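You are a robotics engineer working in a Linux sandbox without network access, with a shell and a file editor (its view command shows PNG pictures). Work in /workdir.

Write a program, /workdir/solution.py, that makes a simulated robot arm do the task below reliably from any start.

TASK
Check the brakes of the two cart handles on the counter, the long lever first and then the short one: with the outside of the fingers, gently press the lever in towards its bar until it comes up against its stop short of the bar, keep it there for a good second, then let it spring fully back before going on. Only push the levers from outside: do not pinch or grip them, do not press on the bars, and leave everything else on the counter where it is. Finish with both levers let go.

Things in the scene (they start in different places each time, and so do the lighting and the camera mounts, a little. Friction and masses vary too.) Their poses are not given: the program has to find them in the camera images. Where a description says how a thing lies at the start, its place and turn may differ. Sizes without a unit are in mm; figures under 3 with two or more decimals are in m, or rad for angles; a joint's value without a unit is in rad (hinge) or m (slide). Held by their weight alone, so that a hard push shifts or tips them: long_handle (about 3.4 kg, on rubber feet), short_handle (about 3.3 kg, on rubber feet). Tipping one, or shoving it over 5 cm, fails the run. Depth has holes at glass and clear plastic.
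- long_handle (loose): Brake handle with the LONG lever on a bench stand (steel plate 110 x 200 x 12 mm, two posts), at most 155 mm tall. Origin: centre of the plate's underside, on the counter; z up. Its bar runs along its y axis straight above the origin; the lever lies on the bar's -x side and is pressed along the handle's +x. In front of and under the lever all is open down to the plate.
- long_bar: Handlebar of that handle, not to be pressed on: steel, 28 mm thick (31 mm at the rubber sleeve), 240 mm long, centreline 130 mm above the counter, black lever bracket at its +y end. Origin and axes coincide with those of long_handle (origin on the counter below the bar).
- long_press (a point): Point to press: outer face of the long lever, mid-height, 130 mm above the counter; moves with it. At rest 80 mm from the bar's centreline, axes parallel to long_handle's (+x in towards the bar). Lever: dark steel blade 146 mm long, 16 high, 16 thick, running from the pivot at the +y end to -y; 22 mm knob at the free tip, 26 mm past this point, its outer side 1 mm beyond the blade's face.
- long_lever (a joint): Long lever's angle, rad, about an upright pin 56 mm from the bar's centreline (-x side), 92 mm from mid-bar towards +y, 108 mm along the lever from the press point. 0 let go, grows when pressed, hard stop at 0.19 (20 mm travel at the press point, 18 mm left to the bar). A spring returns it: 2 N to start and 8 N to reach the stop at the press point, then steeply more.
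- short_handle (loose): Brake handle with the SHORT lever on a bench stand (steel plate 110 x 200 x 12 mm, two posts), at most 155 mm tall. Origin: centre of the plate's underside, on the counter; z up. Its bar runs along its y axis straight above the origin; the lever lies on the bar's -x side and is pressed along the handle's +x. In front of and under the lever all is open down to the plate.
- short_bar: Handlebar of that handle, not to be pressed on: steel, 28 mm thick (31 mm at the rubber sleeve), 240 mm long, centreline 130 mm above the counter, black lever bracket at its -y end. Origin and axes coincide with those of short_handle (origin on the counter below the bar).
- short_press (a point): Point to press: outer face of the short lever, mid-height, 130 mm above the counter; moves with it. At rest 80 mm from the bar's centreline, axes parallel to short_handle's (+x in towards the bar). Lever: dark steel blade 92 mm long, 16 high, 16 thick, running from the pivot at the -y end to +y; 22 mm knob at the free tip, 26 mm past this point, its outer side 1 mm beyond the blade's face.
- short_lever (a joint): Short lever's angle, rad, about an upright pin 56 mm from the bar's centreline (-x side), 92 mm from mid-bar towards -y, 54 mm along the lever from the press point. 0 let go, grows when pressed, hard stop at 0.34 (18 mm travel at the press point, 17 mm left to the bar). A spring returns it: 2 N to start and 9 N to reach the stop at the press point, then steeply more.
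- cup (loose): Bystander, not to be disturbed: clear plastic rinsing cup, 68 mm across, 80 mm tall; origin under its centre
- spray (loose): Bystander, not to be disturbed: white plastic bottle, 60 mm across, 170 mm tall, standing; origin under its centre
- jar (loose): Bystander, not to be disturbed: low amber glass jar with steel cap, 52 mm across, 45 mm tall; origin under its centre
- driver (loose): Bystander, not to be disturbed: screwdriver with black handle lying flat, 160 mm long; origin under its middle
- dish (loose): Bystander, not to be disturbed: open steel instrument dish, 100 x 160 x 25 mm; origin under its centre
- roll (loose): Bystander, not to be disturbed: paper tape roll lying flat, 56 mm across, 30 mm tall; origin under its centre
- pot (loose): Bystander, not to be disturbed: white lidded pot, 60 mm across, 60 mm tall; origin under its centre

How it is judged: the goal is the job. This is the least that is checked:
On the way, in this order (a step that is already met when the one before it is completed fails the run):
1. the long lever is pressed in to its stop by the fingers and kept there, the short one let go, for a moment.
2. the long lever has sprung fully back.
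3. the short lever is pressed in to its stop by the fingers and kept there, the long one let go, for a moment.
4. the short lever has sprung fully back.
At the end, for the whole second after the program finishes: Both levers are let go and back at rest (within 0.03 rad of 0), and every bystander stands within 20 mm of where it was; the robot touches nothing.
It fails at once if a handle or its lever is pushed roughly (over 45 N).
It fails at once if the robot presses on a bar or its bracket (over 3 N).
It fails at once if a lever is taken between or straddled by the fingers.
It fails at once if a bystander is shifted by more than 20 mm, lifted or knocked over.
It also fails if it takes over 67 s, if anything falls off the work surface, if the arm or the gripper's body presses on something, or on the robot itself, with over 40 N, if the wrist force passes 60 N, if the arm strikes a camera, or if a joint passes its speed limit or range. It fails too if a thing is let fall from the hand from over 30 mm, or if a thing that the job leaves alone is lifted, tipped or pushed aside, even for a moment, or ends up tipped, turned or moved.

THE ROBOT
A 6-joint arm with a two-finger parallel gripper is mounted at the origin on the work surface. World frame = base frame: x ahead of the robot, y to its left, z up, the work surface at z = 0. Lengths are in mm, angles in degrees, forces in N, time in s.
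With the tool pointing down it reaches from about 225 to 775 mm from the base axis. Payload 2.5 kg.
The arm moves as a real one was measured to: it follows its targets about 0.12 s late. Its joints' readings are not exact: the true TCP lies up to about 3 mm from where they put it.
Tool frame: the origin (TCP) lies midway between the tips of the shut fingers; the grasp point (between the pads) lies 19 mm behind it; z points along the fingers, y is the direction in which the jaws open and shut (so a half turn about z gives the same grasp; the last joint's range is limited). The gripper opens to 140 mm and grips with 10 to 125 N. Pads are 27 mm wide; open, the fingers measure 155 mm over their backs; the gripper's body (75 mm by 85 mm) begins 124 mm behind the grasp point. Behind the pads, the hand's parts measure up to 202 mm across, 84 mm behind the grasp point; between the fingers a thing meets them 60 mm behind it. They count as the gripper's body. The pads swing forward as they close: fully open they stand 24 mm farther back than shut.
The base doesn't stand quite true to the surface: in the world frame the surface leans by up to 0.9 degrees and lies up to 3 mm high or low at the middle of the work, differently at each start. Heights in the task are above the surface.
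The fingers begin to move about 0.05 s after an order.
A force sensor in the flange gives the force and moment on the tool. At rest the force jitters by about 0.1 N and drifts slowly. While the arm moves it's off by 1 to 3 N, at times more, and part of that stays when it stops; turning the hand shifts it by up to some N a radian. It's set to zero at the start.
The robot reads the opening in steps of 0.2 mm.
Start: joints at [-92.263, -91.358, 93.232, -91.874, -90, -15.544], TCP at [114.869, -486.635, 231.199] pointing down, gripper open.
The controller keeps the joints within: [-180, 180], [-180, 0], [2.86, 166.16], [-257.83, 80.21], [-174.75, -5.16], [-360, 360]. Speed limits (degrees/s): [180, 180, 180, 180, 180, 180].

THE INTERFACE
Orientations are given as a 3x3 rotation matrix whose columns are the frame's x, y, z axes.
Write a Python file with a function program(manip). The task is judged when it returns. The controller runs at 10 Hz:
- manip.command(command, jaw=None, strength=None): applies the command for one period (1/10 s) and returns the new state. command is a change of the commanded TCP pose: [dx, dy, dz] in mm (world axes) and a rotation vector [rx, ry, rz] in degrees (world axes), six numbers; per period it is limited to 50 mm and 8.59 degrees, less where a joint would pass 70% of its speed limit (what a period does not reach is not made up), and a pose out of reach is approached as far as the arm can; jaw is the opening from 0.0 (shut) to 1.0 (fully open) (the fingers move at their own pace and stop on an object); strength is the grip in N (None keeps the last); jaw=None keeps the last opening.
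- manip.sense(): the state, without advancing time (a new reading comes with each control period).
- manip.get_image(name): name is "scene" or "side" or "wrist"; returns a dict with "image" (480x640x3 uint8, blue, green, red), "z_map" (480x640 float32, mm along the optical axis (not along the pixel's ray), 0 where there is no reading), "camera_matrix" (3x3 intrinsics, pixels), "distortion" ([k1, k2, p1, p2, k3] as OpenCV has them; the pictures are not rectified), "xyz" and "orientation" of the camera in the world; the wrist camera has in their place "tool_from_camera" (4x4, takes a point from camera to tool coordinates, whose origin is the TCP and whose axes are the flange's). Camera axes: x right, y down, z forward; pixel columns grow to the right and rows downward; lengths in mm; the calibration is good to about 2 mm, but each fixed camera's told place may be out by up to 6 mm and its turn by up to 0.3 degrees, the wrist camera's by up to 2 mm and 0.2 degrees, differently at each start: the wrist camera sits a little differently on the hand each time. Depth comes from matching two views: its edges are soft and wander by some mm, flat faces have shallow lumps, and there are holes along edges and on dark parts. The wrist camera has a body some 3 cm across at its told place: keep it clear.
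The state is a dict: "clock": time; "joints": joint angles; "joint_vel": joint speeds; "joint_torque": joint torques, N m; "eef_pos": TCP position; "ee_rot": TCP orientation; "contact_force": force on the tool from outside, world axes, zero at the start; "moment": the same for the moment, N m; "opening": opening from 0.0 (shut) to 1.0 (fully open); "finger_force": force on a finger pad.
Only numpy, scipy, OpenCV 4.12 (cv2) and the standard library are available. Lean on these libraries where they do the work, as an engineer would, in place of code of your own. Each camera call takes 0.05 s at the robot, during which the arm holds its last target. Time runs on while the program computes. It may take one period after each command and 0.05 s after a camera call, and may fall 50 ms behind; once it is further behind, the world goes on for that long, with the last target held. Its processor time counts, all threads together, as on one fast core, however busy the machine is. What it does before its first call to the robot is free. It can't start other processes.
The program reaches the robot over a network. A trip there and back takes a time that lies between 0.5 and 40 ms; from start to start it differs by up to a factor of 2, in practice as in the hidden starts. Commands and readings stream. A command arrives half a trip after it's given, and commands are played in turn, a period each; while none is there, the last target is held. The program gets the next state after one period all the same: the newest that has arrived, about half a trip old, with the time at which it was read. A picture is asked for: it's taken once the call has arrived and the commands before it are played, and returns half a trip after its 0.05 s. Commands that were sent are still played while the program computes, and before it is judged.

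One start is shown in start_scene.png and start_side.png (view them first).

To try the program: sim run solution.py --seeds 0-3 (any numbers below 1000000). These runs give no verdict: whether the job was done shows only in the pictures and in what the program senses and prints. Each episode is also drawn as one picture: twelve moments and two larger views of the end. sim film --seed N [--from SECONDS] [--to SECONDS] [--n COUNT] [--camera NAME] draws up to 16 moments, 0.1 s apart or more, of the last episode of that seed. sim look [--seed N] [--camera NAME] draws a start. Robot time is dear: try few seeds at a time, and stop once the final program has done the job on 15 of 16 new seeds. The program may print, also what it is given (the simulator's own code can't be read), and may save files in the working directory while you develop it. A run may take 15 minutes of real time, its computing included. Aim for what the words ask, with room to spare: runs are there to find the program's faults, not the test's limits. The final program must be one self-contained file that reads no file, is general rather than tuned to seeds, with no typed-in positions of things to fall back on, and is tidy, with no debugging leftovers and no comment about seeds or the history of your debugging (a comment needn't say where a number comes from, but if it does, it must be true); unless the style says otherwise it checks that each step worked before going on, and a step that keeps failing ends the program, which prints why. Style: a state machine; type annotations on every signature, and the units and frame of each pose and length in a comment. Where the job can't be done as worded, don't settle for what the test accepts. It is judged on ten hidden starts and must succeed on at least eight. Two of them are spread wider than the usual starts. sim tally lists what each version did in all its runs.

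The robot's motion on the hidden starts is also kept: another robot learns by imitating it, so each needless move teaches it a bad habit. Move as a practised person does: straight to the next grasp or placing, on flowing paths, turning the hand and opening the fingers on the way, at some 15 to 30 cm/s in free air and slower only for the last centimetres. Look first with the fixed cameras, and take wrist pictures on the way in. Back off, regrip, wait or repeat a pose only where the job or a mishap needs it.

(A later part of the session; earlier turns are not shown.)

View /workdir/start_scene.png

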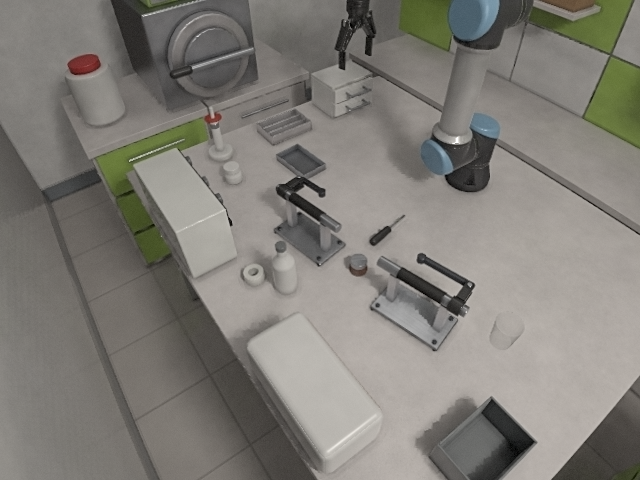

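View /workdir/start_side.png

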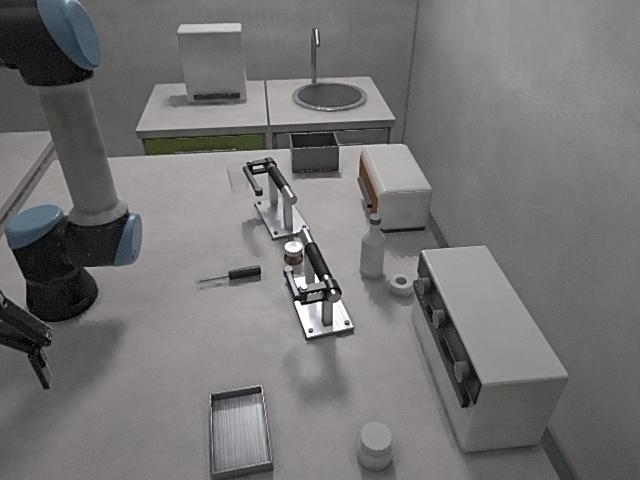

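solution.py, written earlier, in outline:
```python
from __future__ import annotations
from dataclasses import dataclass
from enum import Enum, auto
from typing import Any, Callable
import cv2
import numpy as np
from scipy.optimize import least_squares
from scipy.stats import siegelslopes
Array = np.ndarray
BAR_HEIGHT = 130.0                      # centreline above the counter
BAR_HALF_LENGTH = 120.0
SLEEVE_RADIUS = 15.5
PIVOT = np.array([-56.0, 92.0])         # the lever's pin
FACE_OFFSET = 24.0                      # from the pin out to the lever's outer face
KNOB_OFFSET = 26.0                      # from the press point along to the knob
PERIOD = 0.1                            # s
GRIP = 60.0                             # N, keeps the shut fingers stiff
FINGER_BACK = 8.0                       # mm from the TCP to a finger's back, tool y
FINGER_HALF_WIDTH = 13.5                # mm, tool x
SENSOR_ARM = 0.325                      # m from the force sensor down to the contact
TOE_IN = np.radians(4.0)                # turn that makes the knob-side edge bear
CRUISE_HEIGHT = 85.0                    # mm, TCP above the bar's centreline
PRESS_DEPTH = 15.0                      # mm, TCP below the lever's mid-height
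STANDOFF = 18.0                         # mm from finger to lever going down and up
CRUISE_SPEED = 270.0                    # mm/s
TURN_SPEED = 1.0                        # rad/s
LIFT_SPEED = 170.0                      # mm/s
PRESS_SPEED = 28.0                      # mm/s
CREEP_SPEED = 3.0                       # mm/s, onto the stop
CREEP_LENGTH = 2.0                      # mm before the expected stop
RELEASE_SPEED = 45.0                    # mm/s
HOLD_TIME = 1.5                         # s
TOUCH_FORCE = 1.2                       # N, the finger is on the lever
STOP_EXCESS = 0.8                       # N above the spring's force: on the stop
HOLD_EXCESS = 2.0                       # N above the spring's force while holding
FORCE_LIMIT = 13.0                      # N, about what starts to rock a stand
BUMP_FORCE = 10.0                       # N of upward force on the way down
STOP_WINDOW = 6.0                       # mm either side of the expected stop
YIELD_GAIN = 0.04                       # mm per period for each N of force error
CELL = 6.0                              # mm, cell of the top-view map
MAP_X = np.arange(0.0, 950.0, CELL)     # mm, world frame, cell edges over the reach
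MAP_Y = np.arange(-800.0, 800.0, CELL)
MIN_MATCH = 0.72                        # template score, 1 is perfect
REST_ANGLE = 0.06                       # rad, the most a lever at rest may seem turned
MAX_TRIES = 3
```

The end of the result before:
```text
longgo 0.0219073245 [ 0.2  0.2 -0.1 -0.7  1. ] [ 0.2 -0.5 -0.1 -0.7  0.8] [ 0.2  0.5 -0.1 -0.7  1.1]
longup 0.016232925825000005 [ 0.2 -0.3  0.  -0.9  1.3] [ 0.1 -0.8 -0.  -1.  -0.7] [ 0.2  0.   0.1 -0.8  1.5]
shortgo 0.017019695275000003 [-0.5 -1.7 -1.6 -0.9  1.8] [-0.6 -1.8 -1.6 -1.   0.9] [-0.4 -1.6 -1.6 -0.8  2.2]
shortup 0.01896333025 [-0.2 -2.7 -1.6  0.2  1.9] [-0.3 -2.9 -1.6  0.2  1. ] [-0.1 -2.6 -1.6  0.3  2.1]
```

```bash
cd /workdir; cat > ana.py <<'E'
import pickle,sys,glob,os,numpy as np
np.set_printoptions(precision=2,suppress=True,linewidth=160)
fs=sorted(glob.glob('data/run_*'),key=os.path.getmtime)[-int(sys.argv[1]):]
for f in fs:
    L=pickle.load(open(f,'rb'));print(f)
    for p,n,o,y,o2,y2,a,t in L['fit']:
        c,s=np.cos(y),np.sin(y);d=o2-o
        print('  ',n,o2.round(),round(np.degrees(y2)),'d',np.array([c*d[0]+s*d[1],-s*d[0]+c*d[1],d[2],np.degrees(y2-y)]),'ang %.3f t %.3f'%(a,t))
    for n in('long','short'):
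        P=np.array([r[1:] for r in L['push'] if r[0]==n])
        if not len(P):continue
        i=np.argmax(P[:,3]>1.2);k=P[:,2].argmax()
        print('  ',n,'touch at %.1f max travel %.1f peak %.1f lat %.1f fz %.1f..%.1f slide %.1f maxexcess %.1f dur %.1f'%(P[i,2],P[:,2].max(),P[:,3].max(),abs(P[:,4]).max(),*(np.percentile(P[:,5],[0,100])-P[:i,5].mean()),P[k,6],P[k-3:k+3,7].max(),P[-1,0]-P[0,0]))
        if len(sys.argv)>2:print(P)
    if len(sys.argv)>2:
        for c,s in L['cmd']:print(round(s['clock'],2),np.array(c)[[0,1,2,5]],s['eef_pos'].round(),round(s['opening'],2),s['contact_force'])
E
sim run dev.py --seeds 1; python3 ana.py 1 v
```

```text
seed 1: ran (18.1 s, 0.34 s of it while the program computed)
  peaks (forces smoothed over 0.04 s; joint_speed as a share of its limit): {'wrist_N': 10.02, 'joint_speed': 0.31}
  printed:
    long lever held on its stop: 18.2 mm in, 9.3 N
    long lever sprung back: -0.011 rad
    short lever held on its stop: 16.4 mm in, 7.2 N
    short lever sprung back: -0.020 rad
    Both brakes checked.
    log 1043008
seed 1 drawn, picture: /workdir/pics/film_8_1.png
1 run
data/run_1043008.pkl
   long [ 534. -118.  124.] 27 d [ 2.97 -0.09 -4.78  2.79] ang -0.011 t 0.036
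   long [ 534. -119.  135.] 27 d [-0.53 -0.69 11.46 -0.05] ang -0.011 t 0.036
   short [614. 290. 123.] -5 d [-1.42  1.29 -4.57  1.33] ang 0.001 t 0.028
   short [614. 291. 135.] -4 d [-0.23  0.29 12.09  0.25] ang -0.020 t 0.036
   long touch at -1.9 max travel 18.3 peak 9.9 lat 1.9 fz -1.1..0.9 slide 0.1 maxexcess 2.7 dur 4.5
[[  3.51 -17.   -17.98   0.07   0.1   -0.45   0.     0.07]
 [  3.61 -15.   -17.07   0.03  -0.03  -0.43   0.     0.03]
 [  3.71 -12.2  -15.31  -0.03   0.02  -0.5    0.    -0.03]
 [  3.81  -9.4  -12.77  -0.06   0.06  -0.33   0.    -0.06]
 [  3.91  -6.6  -10.03  -0.03   0.06   0.37   0.    -0.03]
 [  4.01  -3.8   -7.22  -0.01  -0.02  -0.35   0.    -0.01]
 [  4.11  -1.    -4.42  -0.06  -0.04  -0.35   0.    -0.06]
 [  4.21   1.8   -1.85   2.59  -0.98  -0.08  -0.04   2.59]
 [  4.31   4.6    0.8    3.42  -1.87  -0.6   -0.11   3.42]
 [  4.41   7.4    3.47   4.08  -1.58   0.02  -0.18   4.08]
 [  4.51  10.2    6.21   4.69  -0.96  -0.4   -0.22   4.69]
 [  4.61  13.     8.93   5.2   -0.31  -0.05  -0.23   5.2 ]
 [  4.71  15.21  11.6    5.76   0.21  -0.44  -0.22   5.76]
 [  4.81  16.53  13.8    6.2    0.64   0.14  -0.19   6.2 ]
 [  4.91  17.33  15.28   6.46   0.8   -0.01  -0.16   6.46]
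 [  5.01  17.8   16.21   6.71   0.75  -0.13  -0.13  -0.03]
 [  5.11  18.1   16.78   6.91   0.65  -0.    -0.11   0.08]
 [  5.21  18.4   17.12   7.06   0.56  -0.    -0.08   0.17]
 [  5.31  18.7   17.43   7.16   0.42  -0.14  -0.07   0.18]
 [  5.41  19.    17.72   7.27   0.39  -0.32  -0.05   0.23]
 [  5.51  19.3   18.02   7.38   0.3   -0.28  -0.04   0.28]
 [  5.61  19.6   18.16   8.54   0.73   0.23  -0.01   1.4 ]
 [  5.71  19.6   18.31   9.62   1.09   0.44   0.03   2.43]
 [  5.81  19.59  18.35   9.86   1.03   0.65   0.07   2.67]
 [  5.91  19.56  18.34   9.79   0.82   0.36   0.11   2.59]
 [  6.01  19.54  18.32   9.7    0.49   0.16   0.13   2.51]
 [  6.11  19.52  18.3    9.58   0.26   0.28   0.14   2.39]
 [  6.21  19.5   18.28   9.62   0.04   0.16   0.14   2.44]
 [  6.31  19.48  18.27   9.55  -0.09   0.19   0.14   2.37]
 [  6.41  19.47  18.24   9.45  -0.16  -0.06   0.13   2.27]
 [  6.51  19.46  18.24   9.43  -0.23  -0.02   0.12   2.26]
 [  6.61  19.45  18.23   9.45  -0.31  -0.16   0.11   2.27]
 [  6.71  19.44  18.24   9.54  -0.28  -0.09   0.1    2.36]
 [  6.81  19.42  18.22   9.41  -0.18  -0.26   0.09   2.24]
 [  6.91  19.41  18.22   9.35  -0.2    0.03   0.08   2.19]
 [  7.01  19.4   18.19   9.32  -0.13  -0.06   0.08   2.15]
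 [  7.11  19.4   18.2    9.32  -0.1    0.06   0.07   2.15]
 [  7.21  18.36  18.1    8.39  -0.44  -0.32   0.06   1.25]
 [  7.31  15.24  17.27   7.11  -1.15  -0.43   0.01   0.14]
 [  7.41  11.09  14.76   6.48  -1.56  -0.52  -0.05   0.04]
 [  7.51   6.93  11.15   5.57  -1.71  -0.64  -0.12  -0.1 ]
 [  7.61   2.78   7.19   4.61  -1.85  -1.36  -0.2   -0.22]
 [  7.71  -1.38   3.19   3.6   -1.55  -0.55  -0.26  -0.38]
 [  7.81  -5.53  -0.81   2.24   0.28   0.3   -0.25  -0.9 ]
 [  7.91  -9.69  -4.67  -0.08  -0.04   0.1   -0.25  -2.4 ]
 [  8.01 -13.84  -8.78  -0.03  -0.06   0.3   -0.25  -1.48]]
   short touch at -1.9 max travel 16.4 peak 7.2 lat 4.9 fz -0.5..2.2 slide -1.0 maxexcess 1.5 dur 4.2
[[ 11.63 -17.   -18.03   0.     0.01  -0.23   0.     0.52]
 [ 11.73 -15.   -17.13  -0.05  -0.01  -0.48   0.     0.27]
 [ 11.83 -12.2  -15.35   0.06   0.05   0.34   0.     0.01]
 [ 11.93  -9.4  -12.79  -0.05   0.05   0.29   0.    -0.65]
 [ 12.03  -6.6  -10.03  -0.04   0.06   0.18   0.    -1.22]
 [ 12.13  -3.8   -7.24  -0.03  -0.    -0.16   0.    -1.8 ]
 [ 12.23  -1.    -4.43   0.02  -0.     0.14   0.    -2.35]
 [ 12.33   1.8   -1.86   2.89   1.53   1.03   0.06  -0.02]
 [ 12.43   4.6    0.73   3.9    2.13   1.24   0.15   0.44]
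 [ 12.53   7.4    3.48   4.4    1.31   1.11   0.2    0.36]
 [ 12.63  10.2    6.25   4.56  -0.3    1.73   0.19  -0.07]
 [ 12.73  12.66   9.     4.81  -1.79   1.88   0.12  -0.4 ]
 [ 12.83  14.14  11.39   5.    -2.73   1.47   0.01  -0.72]
 [ 12.93  15.03  13.05   5.21  -3.31   1.73  -0.13  -0.87]
 [ 13.03  15.56  14.12   5.41  -3.54   2.06  -0.27   0.15]
 [ 13.13  15.88  14.69   5.67  -3.16   2.2   -0.39   0.32]
 [ 13.23  16.18  15.02   5.85  -2.8    1.75  -0.51   0.43]
 [ 13.33  16.48  15.31   6.11  -2.38   1.57  -0.6    0.66]
 [ 13.43  16.78  15.59   6.33  -2.1    1.63  -0.69   0.84]
 [ 13.53  17.08  15.83   6.46  -1.78   1.71  -0.76   0.86]
 [ 13.63  17.08  16.07   6.68  -1.51   1.14  -0.82   1.05]
 [ 13.73  17.12  16.16   6.71  -1.22   1.3   -0.87   1.07]
 [ 13.83  17.16  16.13   6.84  -0.96   1.07  -0.9    1.2 ]
 [ 13.93  17.19  16.18   6.92  -0.77   1.13  -0.94   1.28]
 [ 14.03  17.22  16.2    6.96  -0.57   0.84  -0.96   1.31]
 [ 14.13  17.24  16.23   7.03  -0.4    0.87  -0.97   1.38]
 [ 14.23  17.27  16.25   7.03  -0.36   0.96  -0.99   1.38]
 [ 14.33  17.29  16.23   7.06  -0.24   0.94  -1.     1.41]
 [ 14.43  17.32  16.27   7.06  -0.21   0.69  -1.01   1.4 ]
 [ 14.53  17.34  16.29   7.07  -0.28   0.94  -1.02   1.41]
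 [ 14.63  17.37  16.3    7.17  -0.13   0.78  -1.02   1.51]
 [ 14.73  17.39  16.34   7.11  -0.14   0.91  -1.03   1.45]
 [ 14.83  17.41  16.35   7.15  -0.13   0.98  -1.03   1.48]
 [ 14.93  17.43  16.37   7.22  -0.14   1.06  -1.04   1.55]
 [ 15.03  17.45  16.4    7.21  -0.09   1.12  -1.04   1.54]
 [ 15.13  16.34  16.27   6.91   0.23   1.04  -1.03   1.25]
 [ 15.23  13.02  15.21   6.58   1.6    0.7   -0.97   1.05]
 [ 15.33   8.58  12.57   6.08   3.47  -0.12  -0.83   0.86]
 [ 15.43   4.15   8.72   5.22   4.94   0.9   -0.63   0.43]
 [ 15.53  -0.28   4.5    4.02   4.78  -0.18  -0.44  -0.27]
 [ 15.63  -4.71   0.19   2.74   2.41  -0.35  -0.34  -1.05]
 [ 15.73  -9.14  -3.89  -0.11  -0.05  -0.43  -0.34  -3.43]
 [ 15.83 -13.57  -8.17   0.01  -0.01  -0.2   -0.34  -2.81]]
0.55 [ 1.03  0.98 -0.06  0.05] [ 115. -486.  231.] 0.94 [-0.14 -0.15  0.06]
0.65 [ 4.37  4.16 -0.24  0.2 ] [ 116. -485.  231.] 0.77 [-0.31 -0.34 -0.48]
0.75 [ 9.56  9.1  -0.52  0.43] [ 120. -482.  231.] 0.59 [-0.93 -0.21 -1.16]
0.85 [14.75 14.05 -0.8   0.67] [ 129. -473.  230.] 0.41 [-1.26 -1.14  0.04]
0.95 [18.09 17.23 -0.98  0.82] [ 142. -461.  230.] 0.23 [-0.59 -0.49 -0.09]
1.05 [19.11 18.21 -1.03  0.87] [ 159. -445.  229.] 0.05 [-0.9  -0.64  0.63]
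1.15 [19.11 18.21 -1.03  0.87] [ 178. -427.  228.] 0.0 [-0.89 -0.4  -1.09]
1.25 [19.11 18.21 -1.03  0.87] [ 197. -409.  227.] 0.0 [ 0.16 -0.08  0.25]
1.35 [19.11 18.21 -1.03  0.87] [ 216. -391.  226.] 0.0 [ 0.   -0.08  0.27]
1.45 [19.11 18.21 -1.03  0.87] [ 235. -373.  225.] 0.0 [ 1.16  0.83 -0.53]
1.55 [19.11 18.21 -1.03  0.87] [ 254. -354.  224.] 0.0 [0.34 0.68 0.14]
1.65 [19.11 18.21 -1.03  0.87] [ 273. -336.  223.] 0.0 [-0.26  1.35 -0.22]
1.75 [19.11 18.21 -1.03  0.87] [ 293. -318.  222.] 0.0 [-0.06  0.55 -0.43]
1.85 [19.11 18.21 -1.03  0.87] [ 312. -300.  221.] 0.0 [0.87 0.87 1.59]
1.95 [19.11 18.21 -1.03  0.87] [ 331. -282.  220.] 0.0 [ 1.36  1.09 -0.43]
2.05 [19.11 18.21 -1.03  0.87] [ 350. -264.  219.] 0.0 [0.52 0.8  0.22]
2.15 [19.11 18.21 -1.03  0.87] [ 369. -245.  218.] 0.0 [ 0.7   1.7  -0.41]
2.25 [18.09 17.23 -0.98  0.82] [ 388. -227.  216.] 0.0 [ 1.79  1.24 -0.43]
2.35 [14.75 14.05 -0.8   0.67] [ 406. -210.  216.] 0.0 [1.31 1.37 0.22]
2.45 [ 9.56  9.1  -0.52  0.43] [ 421. -196.  215.] 0.0 [1.37 0.89 0.08]
2.55 [ 4.37  4.16 -1.13  0.2 ] [ 431. -185.  214.] 0.0 [ 1.47  1.69 -0.23]
2.65 [ 1.03  0.98 -3.86  0.05] [ 437. -180.  213.] 0.0 [1.33 1.59 0.83]
2.75 [ 0.    0.   -8.33  0.  ] [ 439. -178.  209.] 0.0 [1.32 1.   1.06]
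2.91 [  0.     0.   -12.86   0.  ] [ 440. -177.  200.] 0.0 [0.82 0.9  1.45]
3.01 [  0.71  -0.41 -16.37   0.35] [ 440. -177.  190.] 0.0 [0.46 1.38 1.16]
3.11 [  2.13  -1.22 -18.46   1.05] [ 441. -178.  174.] 0.0 [1.24 0.84 0.42]
3.21 [  2.13  -1.22 -17.56   1.05] [ 443. -179.  157.] 0.0 [ 2.07  1.03 -0.92]
3.31 [  0.71  -0.41 -13.46   0.35] [ 444. -180.  140.] 0.0 [ 1.02  1.88 -0.39]
3.41 [ 0.    0.   -8.33  0.  ] [ 445. -180.  126.] 0.0 [1.88 1.02 0.04]
3.51 [ 0.89  0.45 -3.81  0.  ] [ 445. -180.  116.] 0.0 [ 0.76  1.65 -0.45]
3.61 [ 1.79  0.9  -0.9   0.  ] [ 446. -180.  111.] 0.0 [ 1.19  1.52 -0.43]
3.71 [2.5  1.26 0.   0.  ] [ 448. -179.  109.] 0.0 [ 1.14  1.4  -0.5 ]
3.81 [2.5  1.26 0.   0.  ] [ 450. -178.  109.] 0.0 [ 0.63  1.47 -0.33]
3.91 [2.5  1.26 0.   0.  ] [ 453. -177.  109.] 0.0 [0.45 1.28 0.37]
4.01 [2.5  1.26 0.   0.  ] [ 455. -176.  109.] 0.0 [ 0.54  1.61 -0.35]
4.11 [2.5  1.26 0.   0.  ] [ 458. -174.  109.] 0.0 [ 1.41  1.52 -0.35]
4.21 [2.74 0.79 0.   0.95] [ 460. -173.  109.] -0.0 [-0.81 -1.06 -0.08]
4.31 [2.89 0.55 0.   1.49] [ 463. -173.  109.] -0.0 [-0.91 -2.12 -0.6 ]
4.41 [2.89 0.6  0.   1.49] [ 465. -172.  109.] -0.0 [-2.09 -2.01  0.02]
4.51 [2.87 0.68 0.   1.49] [ 468. -171.  109.] -0.0 [-2.31 -1.81 -0.4 ]
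4.61 [2.84 0.78 0.   1.49] [ 471. -171.  109.] -0.0 [-2.95 -1.51 -0.05]
4.71 [2.21 0.68 0.   1.17] [ 474. -170.  109.] -0.0 [-3.33 -1.91 -0.44]
4.81 [1.31 0.44 0.   0.7 ] [ 476. -169.  109.] -0.0 [-4.02 -1.04  0.14]
4.91 [0.77 0.29 0.   0.42] [ 477. -169.  109.] -0.0 [-4.56 -1.35 -0.01]
5.01 [0.45 0.19 0.   0.25] [ 478. -168.  109.] -0.0 [-4.86 -1.4  -0.13]
5.11 [0.28 0.13 0.   0.16] [ 479. -168.  109.] -0.0 [-4.48 -1.73 -0.  ]
5.21 [0.28 0.13 0.   0.16] [ 479. -168.  109.] -0.0 [-4.5  -1.73 -0.  ]
5.31 [0.28 0.12 0.   0.16] [ 479. -168.  109.] -0.0 [-4.8  -1.62 -0.14]
5.41 [0.29 0.12 0.   0.16] [ 480. -168.  109.] -0.0 [-4.79 -2.17 -0.32]
5.51 [0.29 0.12 0.   0.16] [ 480. -168.  109.] -0.0 [-4.67 -2.13 -0.28]
5.61 [0.29 0.12 0.   0.16] [ 480. -168.  109.] -0.0 [-6.16 -2.46  0.23]
5.71 [-0.02  0.02  0.    0.  ] [ 480. -168.  109.] -0.0 [-7.23 -2.85  0.44]
5.81 [-0.04  0.03  0.   -0.01] [ 480. -168.  109.] -0.0 [-7.58 -3.09  0.65]
5.91 [-0.05  0.02  0.   -0.01] [ 480. -168.  109.] -0.0 [-7.22 -3.17  0.36]
6.01 [-0.04  0.02  0.   -0.01] [ 480. -168.  109.] -0.0 [-6.94 -3.32  0.16]
6.11 [-0.03  0.01  0.   -0.01] [ 480. -168.  109.] -0.0 [-6.85 -3.52  0.28]
6.21 [-0.02  0.    0.   -0.01] [ 480. -168.  109.] -0.0 [-6.49 -3.69  0.16]
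6.31 [-0.02 -0.01  0.   -0.01] [ 480. -168.  109.] -0.0 [-6.29 -3.88  0.19]
6.41 [-0.01 -0.01  0.   -0.01] [ 480. -168.  109.] -0.0 [-6.58 -3.99 -0.06]
6.51 [-0.01 -0.01  0.   -0.01] [ 480. -168.  109.] -0.0 [-6.11 -3.85 -0.02]
6.61 [-0.   -0.01  0.   -0.01] [ 480. -168.  109.] -0.0 [-6.29 -3.77 -0.16]
6.71 [-0.   -0.01  0.   -0.01] [ 480. -168.  109.] -0.0 [-6.41 -3.72 -0.09]
6.81 [-0.01 -0.01  0.   -0.01] [ 480. -168.  109.] -0.0 [-6.14 -3.52 -0.26]
6.91 [-0.01 -0.01  0.   -0.01] [ 480. -168.  109.] -0.0 [-6.32 -3.77  0.03]
7.01 [-0.   -0.01  0.   -0.  ] [ 480. -168.  109.] -0.0 [-6.2  -3.9  -0.06]
7.11 [-0.   -0.01  0.   -0.  ] [ 480. -168.  109.] -0.0 [-6.16 -3.31  0.06]
7.21 [-1.02 -0.37  0.   -0.55] [ 480. -168.  109.] -0.0 [-5.42 -3.53 -0.32]
7.31 [-3.07 -1.06  0.   -1.65] [ 479. -168.  109.] -0.0 [-3.77 -2.92 -0.43]
7.41 [-4.13 -1.29  0.   -2.2 ] [ 477. -169.  109.] -0.0 [-2.85 -3.2  -0.52]
7.51 [-4.17 -1.15  0.   -2.2 ] [ 473. -170.  109.] -0.0 [-2.24 -2.78 -0.64]
7.61 [-4.21 -0.99  0.   -2.2 ] [ 469. -171.  109.] -0.0 [-1.37 -1.85 -1.36]
7.71 [-4.05 -1.22  0.   -1.47] [ 465. -172.  109.] -0.0 [-0.34 -1.26 -0.55]
7.81 [-3.68 -1.93  0.    0.  ] [ 461. -173.  109.] -0.0 [-0.4   1.06  0.3 ]
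7.91 [-3.71 -1.86  0.    0.  ] [ 458. -175.  109.] -0.0 [1.83 1.29 0.1 ]
8.01 [-3.71 -1.87  0.    0.  ] [ 454. -176.  109.] -0.0 [1.61 1.71 0.3 ]
8.11 [-0.09 -0.04  2.3   0.  ] [ 451. -178.  109.] -0.0 [ 1.36  1.39 -0.23]
8.21 [-0.32 -0.14  8.33  0.  ] [ 449. -179.  112.] -0.0 [ 1.34  1.95 -1.46]
8.31 [-0.55 -0.24 14.36  0.  ] [ 449. -179.  119.] -0.0 [ 0.89  1.74 -1.02]
8.41 [-0.64 -0.28 16.67  0.  ] [ 448. -179.  131.] -0.0 [ 1.74  1.46 -0.73]
8.57 [-0.64 -0.28 16.67  0.  ] [ 448. -179.  150.] -0.0 [ 1.05  1.43 -1.81]
8.67 [-0.45  1.13 16.68 -0.13] [ 447. -179.  164.] -0.0 [ 0.74  1.45 -1.  ]
8.77 [ 0.25  5.71 14.41 -0.55] [ 447. -178.  180.] -0.0 [ 1.75  0.69 -0.26]
8.87 [ 1.42 12.88  8.44 -1.2 ] [ 447. -173.  194.] -0.0 [ 0.56 -0.2   0.47]
8.97 [ 2.6  20.06  2.46 -1.85] [ 449. -162.  204.] -0.0 [ 0.82 -0.61  0.46]
9.07 [ 3.29 24.64  0.19 -2.27] [ 451. -143.  208.] -0.0 [ 0.92 -0.15  0.22]
9.17 [ 3.48 26.04  0.2  -2.4 ] [ 454. -120.  209.] -0.0 [ 0.61  0.08 -0.17]
9.27 [ 3.48 26.04  0.2  -2.4 ] [457. -95. 209.] -0.0 [ 0.78  0.67 -0.46]
9.37 [ 3.48 26.04  0.2  -2.4 ] [461. -69. 210.] -0.0 [ 0.58 -0.64  0.04]
9.47 [ 3.48 26.04  0.2  -2.4 ] [464. -43. 210.] -0.0 [ 0.13  0.48 -0.38]
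9.57 [ 3.48 26.04  0.2  -2.4 ] [468. -17. 210.] -0.0 [0.47 0.14 0.53]
9.67 [ 3.48 26.04  0.2  -2.4 ] [471.   9. 210.] -0.0 [ 0.53 -0.61 -0.23]
9.77 [ 3.48 26.04  0.2  -2.4 ] [475.  35. 211.] -0.0 [-0.12 -0.53  0.88]
9.87 [ 3.48 26.04  0.2  -2.4 ] [478.  61. 211.] -0.0 [ 0.25 -0.73  0.25]
9.97 [ 3.48 26.04  0.2  -2.4 ] [482.  87. 211.] -0.0 [-1.   -0.65 -0.95]
10.07 [ 3.48 26.04  0.2  -2.4 ] [485. 113. 211.] -0.0 [-0.   -0.76 -0.21]
10.17 [ 3.48 26.04  0.2  -2.4 ] [489. 139. 211.] -0.0 [-1.1  -0.44  1.03]
10.27 [ 3.48 26.04  0.2  -2.4 ] [492. 165. 212.] -0.0 [-0.29 -1.7   0.78]
10.37 [ 3.29 24.64  0.19 -2.27] [496. 191. 212.] -0.0 [-1.11 -1.32  0.44]
10.47 [ 2.69 20.09  0.16 -1.85] [499. 216. 212.] -0.0 [-1.3  -0.85 -0.06]
10.57 [ 1.74 13.02  0.1  -1.2 ] [501. 236. 212.] -0.0 [-1.63 -0.27 -0.84]
10.67 [ 0.8   5.95 -0.85 -0.55] [503. 251. 212.] -0.0 [-2.08 -0.22  0.24]
10.77 [ 0.19  1.4  -3.8  -0.13] [504. 259. 211.] -0.0 [-2.08 -0.58  0.27]
10.87 [ 0.    0.   -8.33 -0.  ] [505. 262. 208.] -0.0 [-2.37 -0.6   0.78]
11.03 [  0.     0.   -12.86  -0.  ] [505. 262. 199.] -0.0 [-2.01 -0.8   1.91]
11.13 [ -0.16  -0.28 -16.91   0.33] [505. 262. 188.] -0.0 [-1.98 -0.7   1.14]
11.23 [ -0.31  -0.56 -18.95   0.66] [505. 262. 173.] -0.0 [-2.   -0.53  1.13]
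11.33 [ -0.16  -0.28 -16.91   0.33] [505. 262. 155.] -0.0 [-1.95  0.11  0.48]
11.43 [  0.     0.   -12.86  -0.  ] [504. 261. 138.] -0.0 [-2.48 -1.3  -0.72]
11.53 [ 0.    0.   -8.33 -0.  ] [504. 261. 124.] -0.0 [-1.71 -1.56 -0.23]
11.63 [ 1.   -0.08 -3.81 -0.  ] [504. 261. 115.] -0.0 [-2.37 -0.94 -0.23]
11.73 [ 1.99 -0.16 -0.9  -0.  ] [505. 261. 110.] -0.0 [-1.87 -0.99 -0.48]
11.83 [ 2.79 -0.23  0.    0.  ] [507. 261. 108.] -0.0 [-2.25 -1.03  0.34]
11.93 [ 2.79 -0.23  0.    0.  ] [509. 261. 108.] -0.0 [-1.93 -1.11  0.29]
12.03 [ 2.79 -0.23  0.    0.  ] [512. 261. 108.] -0.0 [-1.7  -1.16  0.18]
12.13 [ 2.79 -0.23  0.    0.  ] [515. 260. 108.] -0.0 [-2.33 -0.88 -0.16]
12.23 [ 2.79 -0.23  0.    0.  ] [518. 260. 108.] -0.0 [-2.58 -0.41  0.14]
12.33 [ 2.9   0.83  0.   -1.91] [520. 260. 108.] -0.0 [-4.65  0.43  1.03]
12.43 [ 3.02  1.36  0.   -2.97] [523. 261. 108.] -0.0 [-6.04  1.25  1.24]
12.53 [ 3.1   1.22  0.   -2.97] [526. 262. 108.] -0.0 [-6.81  1.03  1.11]
12.63 [ 3.15  1.03  0.   -2.97] [529. 263. 108.] -0.0 [-7.58 -0.02  1.73]
12.73 [ 2.8   0.71  0.   -2.61] [532. 264. 108.] -0.0 [-8.5  -1.7   1.88]
12.83 [ 1.67  0.31  0.   -1.57] [535. 265. 108.] -0.0 [-8.69 -2.2   1.47]
12.93 [ 0.98  0.1   0.   -0.94] [536. 265. 107.] -0.0 [-9.3  -2.1   1.73]
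13.03 [ 0.57 -0.01  0.   -0.56] [538. 265. 107.] -0.0 [-10.01  -2.56   2.06]
13.13 [ 0.32 -0.07  0.   -0.34] [538. 265. 107.] -0.0 [-10.26  -2.16   2.2 ]
13.23 [ 0.3  -0.06  0.   -0.32] [539. 265. 107.] -0.0 [-10.41  -1.6    1.75]
13.33 [ 0.3  -0.05  0.   -0.32] [539. 265. 107.] -0.0 [-10.39  -0.83   1.57]
13.43 [ 0.31 -0.03  0.   -0.32] [539. 265. 107.] -0.0 [-10.54  -0.4    1.63]
13.53 [ 0.31 -0.02  0.   -0.32] [539. 265. 107.] -0.0 [-10.58  -0.05   1.71]
13.63 [-0.03 -0.07  0.    0.  ] [540. 266. 107.] -0.0 [-10.71  -0.1    1.14]
13.73 [ 0.02 -0.05  0.   -0.04] [540. 265. 107.] -0.0 [-10.64   0.58   1.3 ]
13.83 [ 0.02 -0.04  0.   -0.04] [540. 266. 107.] -0.0 [-10.38   0.62   1.07]
13.93 [ 0.02 -0.03  0.   -0.03] [540. 265. 107.] -0.0 [-10.62   1.23   1.13]
14.03 [ 0.02 -0.02  0.   -0.03] [540. 265. 107.] -0.0 [-10.45   1.57   0.84]
14.13 [ 0.02 -0.02  0.   -0.03] [540. 265. 107.] -0.0 [-10.78   1.55   0.87]
14.23 [ 0.02 -0.01  0.   -0.03] [540. 265. 107.] -0.0 [-10.44   1.53   0.96]
14.33 [ 0.02 -0.01  0.   -0.03] [540. 265. 107.] -0.0 [-10.54   1.22   0.94]
14.43 [ 0.02 -0.    0.   -0.02] [540. 265. 107.] -0.0 [-10.6    1.64   0.69]
14.53 [ 0.02 -0.    0.   -0.03] [540. 265. 107.] -0.0 [-10.73   1.6    0.94]
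14.63 [ 0.02 -0.01  0.   -0.02] [540. 265. 107.] -0.0 [-10.42   1.32   0.78]
14.73 [ 0.02 -0.    0.   -0.02] [540. 265. 107.] -0.0 [-10.82   2.04   0.91]
14.83 [ 0.02 -0.    0.   -0.02] [540. 265. 107.] -0.0 [-10.62   1.84   0.98]
14.93 [ 0.02 -0.    0.   -0.02] [540. 265. 107.] -0.0 [-10.86   2.05   1.06]
15.03 [ 0.02 -0.    0.   -0.02] [540. 265. 107.] -0.0 [-10.71   1.81   1.12]
15.13 [-1.26 -0.21  0.    1.18] [540. 265. 107.] -0.0 [-10.15   1.88   1.04]
15.23 [-3.76 -0.77  0.    3.53] [539. 265. 107.] -0.0 [-9.52  2.92  0.7 ]
15.33 [-4.91 -1.33  0.    4.7 ] [536. 265. 107.] -0.0 [-7.84  3.58 -0.12]
15.43 [-4.78 -1.65  0.    4.7 ] [531. 264. 107.] -0.0 [-6.88  4.46  0.9 ]
15.53 [-4.62 -1.81  0.    4.41] [527. 262. 108.] -0.0 [-5.69  4.77 -0.18]
15.63 [-4.4   0.55  0.    0.  ] [522. 261. 108.] -0.0 [-4.34  1.59 -0.35]
15.73 [-4.41  0.46  0.    0.  ] [518. 260. 108.] -0.0 [-1.2  -0.31 -0.43]
15.83 [-4.42  0.36  0.    0.  ] [514. 260. 108.] -0.0 [-1.4  -0.92 -0.2 ]
15.93 [-0.1   0.02  2.3   0.  ] [510. 260. 108.] -0.0 [-2.03 -0.65 -0.08]
16.03 [-0.37  0.06  8.33  0.  ] [508. 261. 110.] -0.0 [-2.44 -1.18 -1.08]
16.13 [-0.63  0.1  14.36  0.  ] [508. 261. 118.] -0.0 [-2.43 -1.07 -1.84]
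16.23 [-0.73  0.12 16.67  0.  ] [507. 261. 130.] -0.0 [-1.96 -0.38 -1.1 ]
16.39 [-0.73  0.12 16.67  0.  ] [507. 261. 149.] -0.0 [-1.66 -0.56 -1.67]
16.49 [-0.73  0.12 16.67  0.  ] [506. 261. 163.] -0.0 [-2.17 -0.72 -0.8 ]
16.59 [-0.63  0.1  14.36  0.  ] [505. 261. 179.] -0.0 [-2.01 -0.51 -0.35]
16.69 [-0.37  0.06  8.33  0.  ] [505. 261. 193.] -0.0 [-1.25 -1.19  0.54]
16.79 [-0.1   0.02  2.3   0.  ] [505. 261. 203.] -0.0 [-1.91 -0.86  0.29]
```

```bash
cd /workdir; cat > t7.py <<'E'
from solution import *
import pickle
np.set_printoptions(precision=2,suppress=True,linewidth=160)
L=pickle.load(open('data/run_1043008.pkl','rb'))
for lv in LEVERS:
    P=np.array([r[1:] for r in L['push'] if r[0]==lv.name]);P=P[P[:,3]>1.2]
    F=P[:,3]-(-lv.side)*P[:,4]*24/(lv.arm+13.5)
    print(lv.name,F-np.polyval(np.polyfit(P[:8,2],F[:8],1),P[:,2]),np.polyfit(P[:8,2],F[:8],1))
log,shots=pickle.load(open('data/exp1.pkl','rb'))
for tag,S in(('s0',[s[1] for s in shots if s[0][-2:] in('go','up')]),('s1',[r[1] for r in L['img'] if r[0]=='wrist'])):
    for c in S:
        T=c['tool_from_camera'];p=depth_points(c,T[:3,:3],T[:3,3],2)
        q=p[(p[:,2]>-30)&(p[:,2]<0)&(abs(p[:,1])<15)&(abs(p[:,0]-13)<8)]
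        print(tag,len(q),np.median(q,0),q.mean(0),np.percentile(q[:,1],[2,98]))
E
python3 t7.py
```

```text
long [-0.03 -0.03  0.01  0.07  0.03  0.03  0.   -0.07 -0.07 -0.03  0.02  0.02  0.05  0.07  1.27  2.39  2.61  2.5   2.35  2.19  2.19  2.09  1.98  1.96  1.96  2.05
  1.95  1.89  1.87  1.88  0.91 -0.31 -0.4  -0.43 -0.43 -0.39 -0.39] [0.25 2.89]
short [-0.1   0.01  0.06  0.06  0.1  -0.02 -0.05 -0.06 -0.08 -0.11 -0.08 -0.04 -0.08 -0.02 -0.12 -0.07 -0.07 -0.11 -0.11 -0.13 -0.13 -0.16 -0.13 -0.09 -0.15 -0.12
 -0.06 -0.09 -0.47 -1.   -1.45 -1.82 -1.83 -1.11] [0.27 2.94]
s0 95 [ 12.6   -0.86 -18.34] [ 12.1   -0.97 -17.82] [-8.39  6.08]
s0 90 [ 12.6   -0.87 -18.53] [ 12.37  -1.06 -17.64] [-7.77  4.95]
s0 88 [ 12.74  -0.75 -18.13] [ 12.53  -0.86 -18.16] [-7.53  4.95]
s0 84 [ 12.78  -0.92 -17.67] [ 12.57  -1.07 -17.5 ] [-7.67  4.96]
s1 102 [ 12.34  -3.48 -17.7 ] [ 12.1   -3.36 -17.67] [-10.39   3.74]
s1 106 [ 12.56  -2.94 -17.57] [ 12.29  -2.91 -17.23] [-10.01   3.77]
s1 97 [ 12.25  -3.24 -16.61] [ 11.89  -3.48 -16.67] [-10.83   2.62]
s1 103 [ 12.47  -2.93 -17.17] [ 12.33  -2.79 -17.  ] [-9.19  3.77]
```

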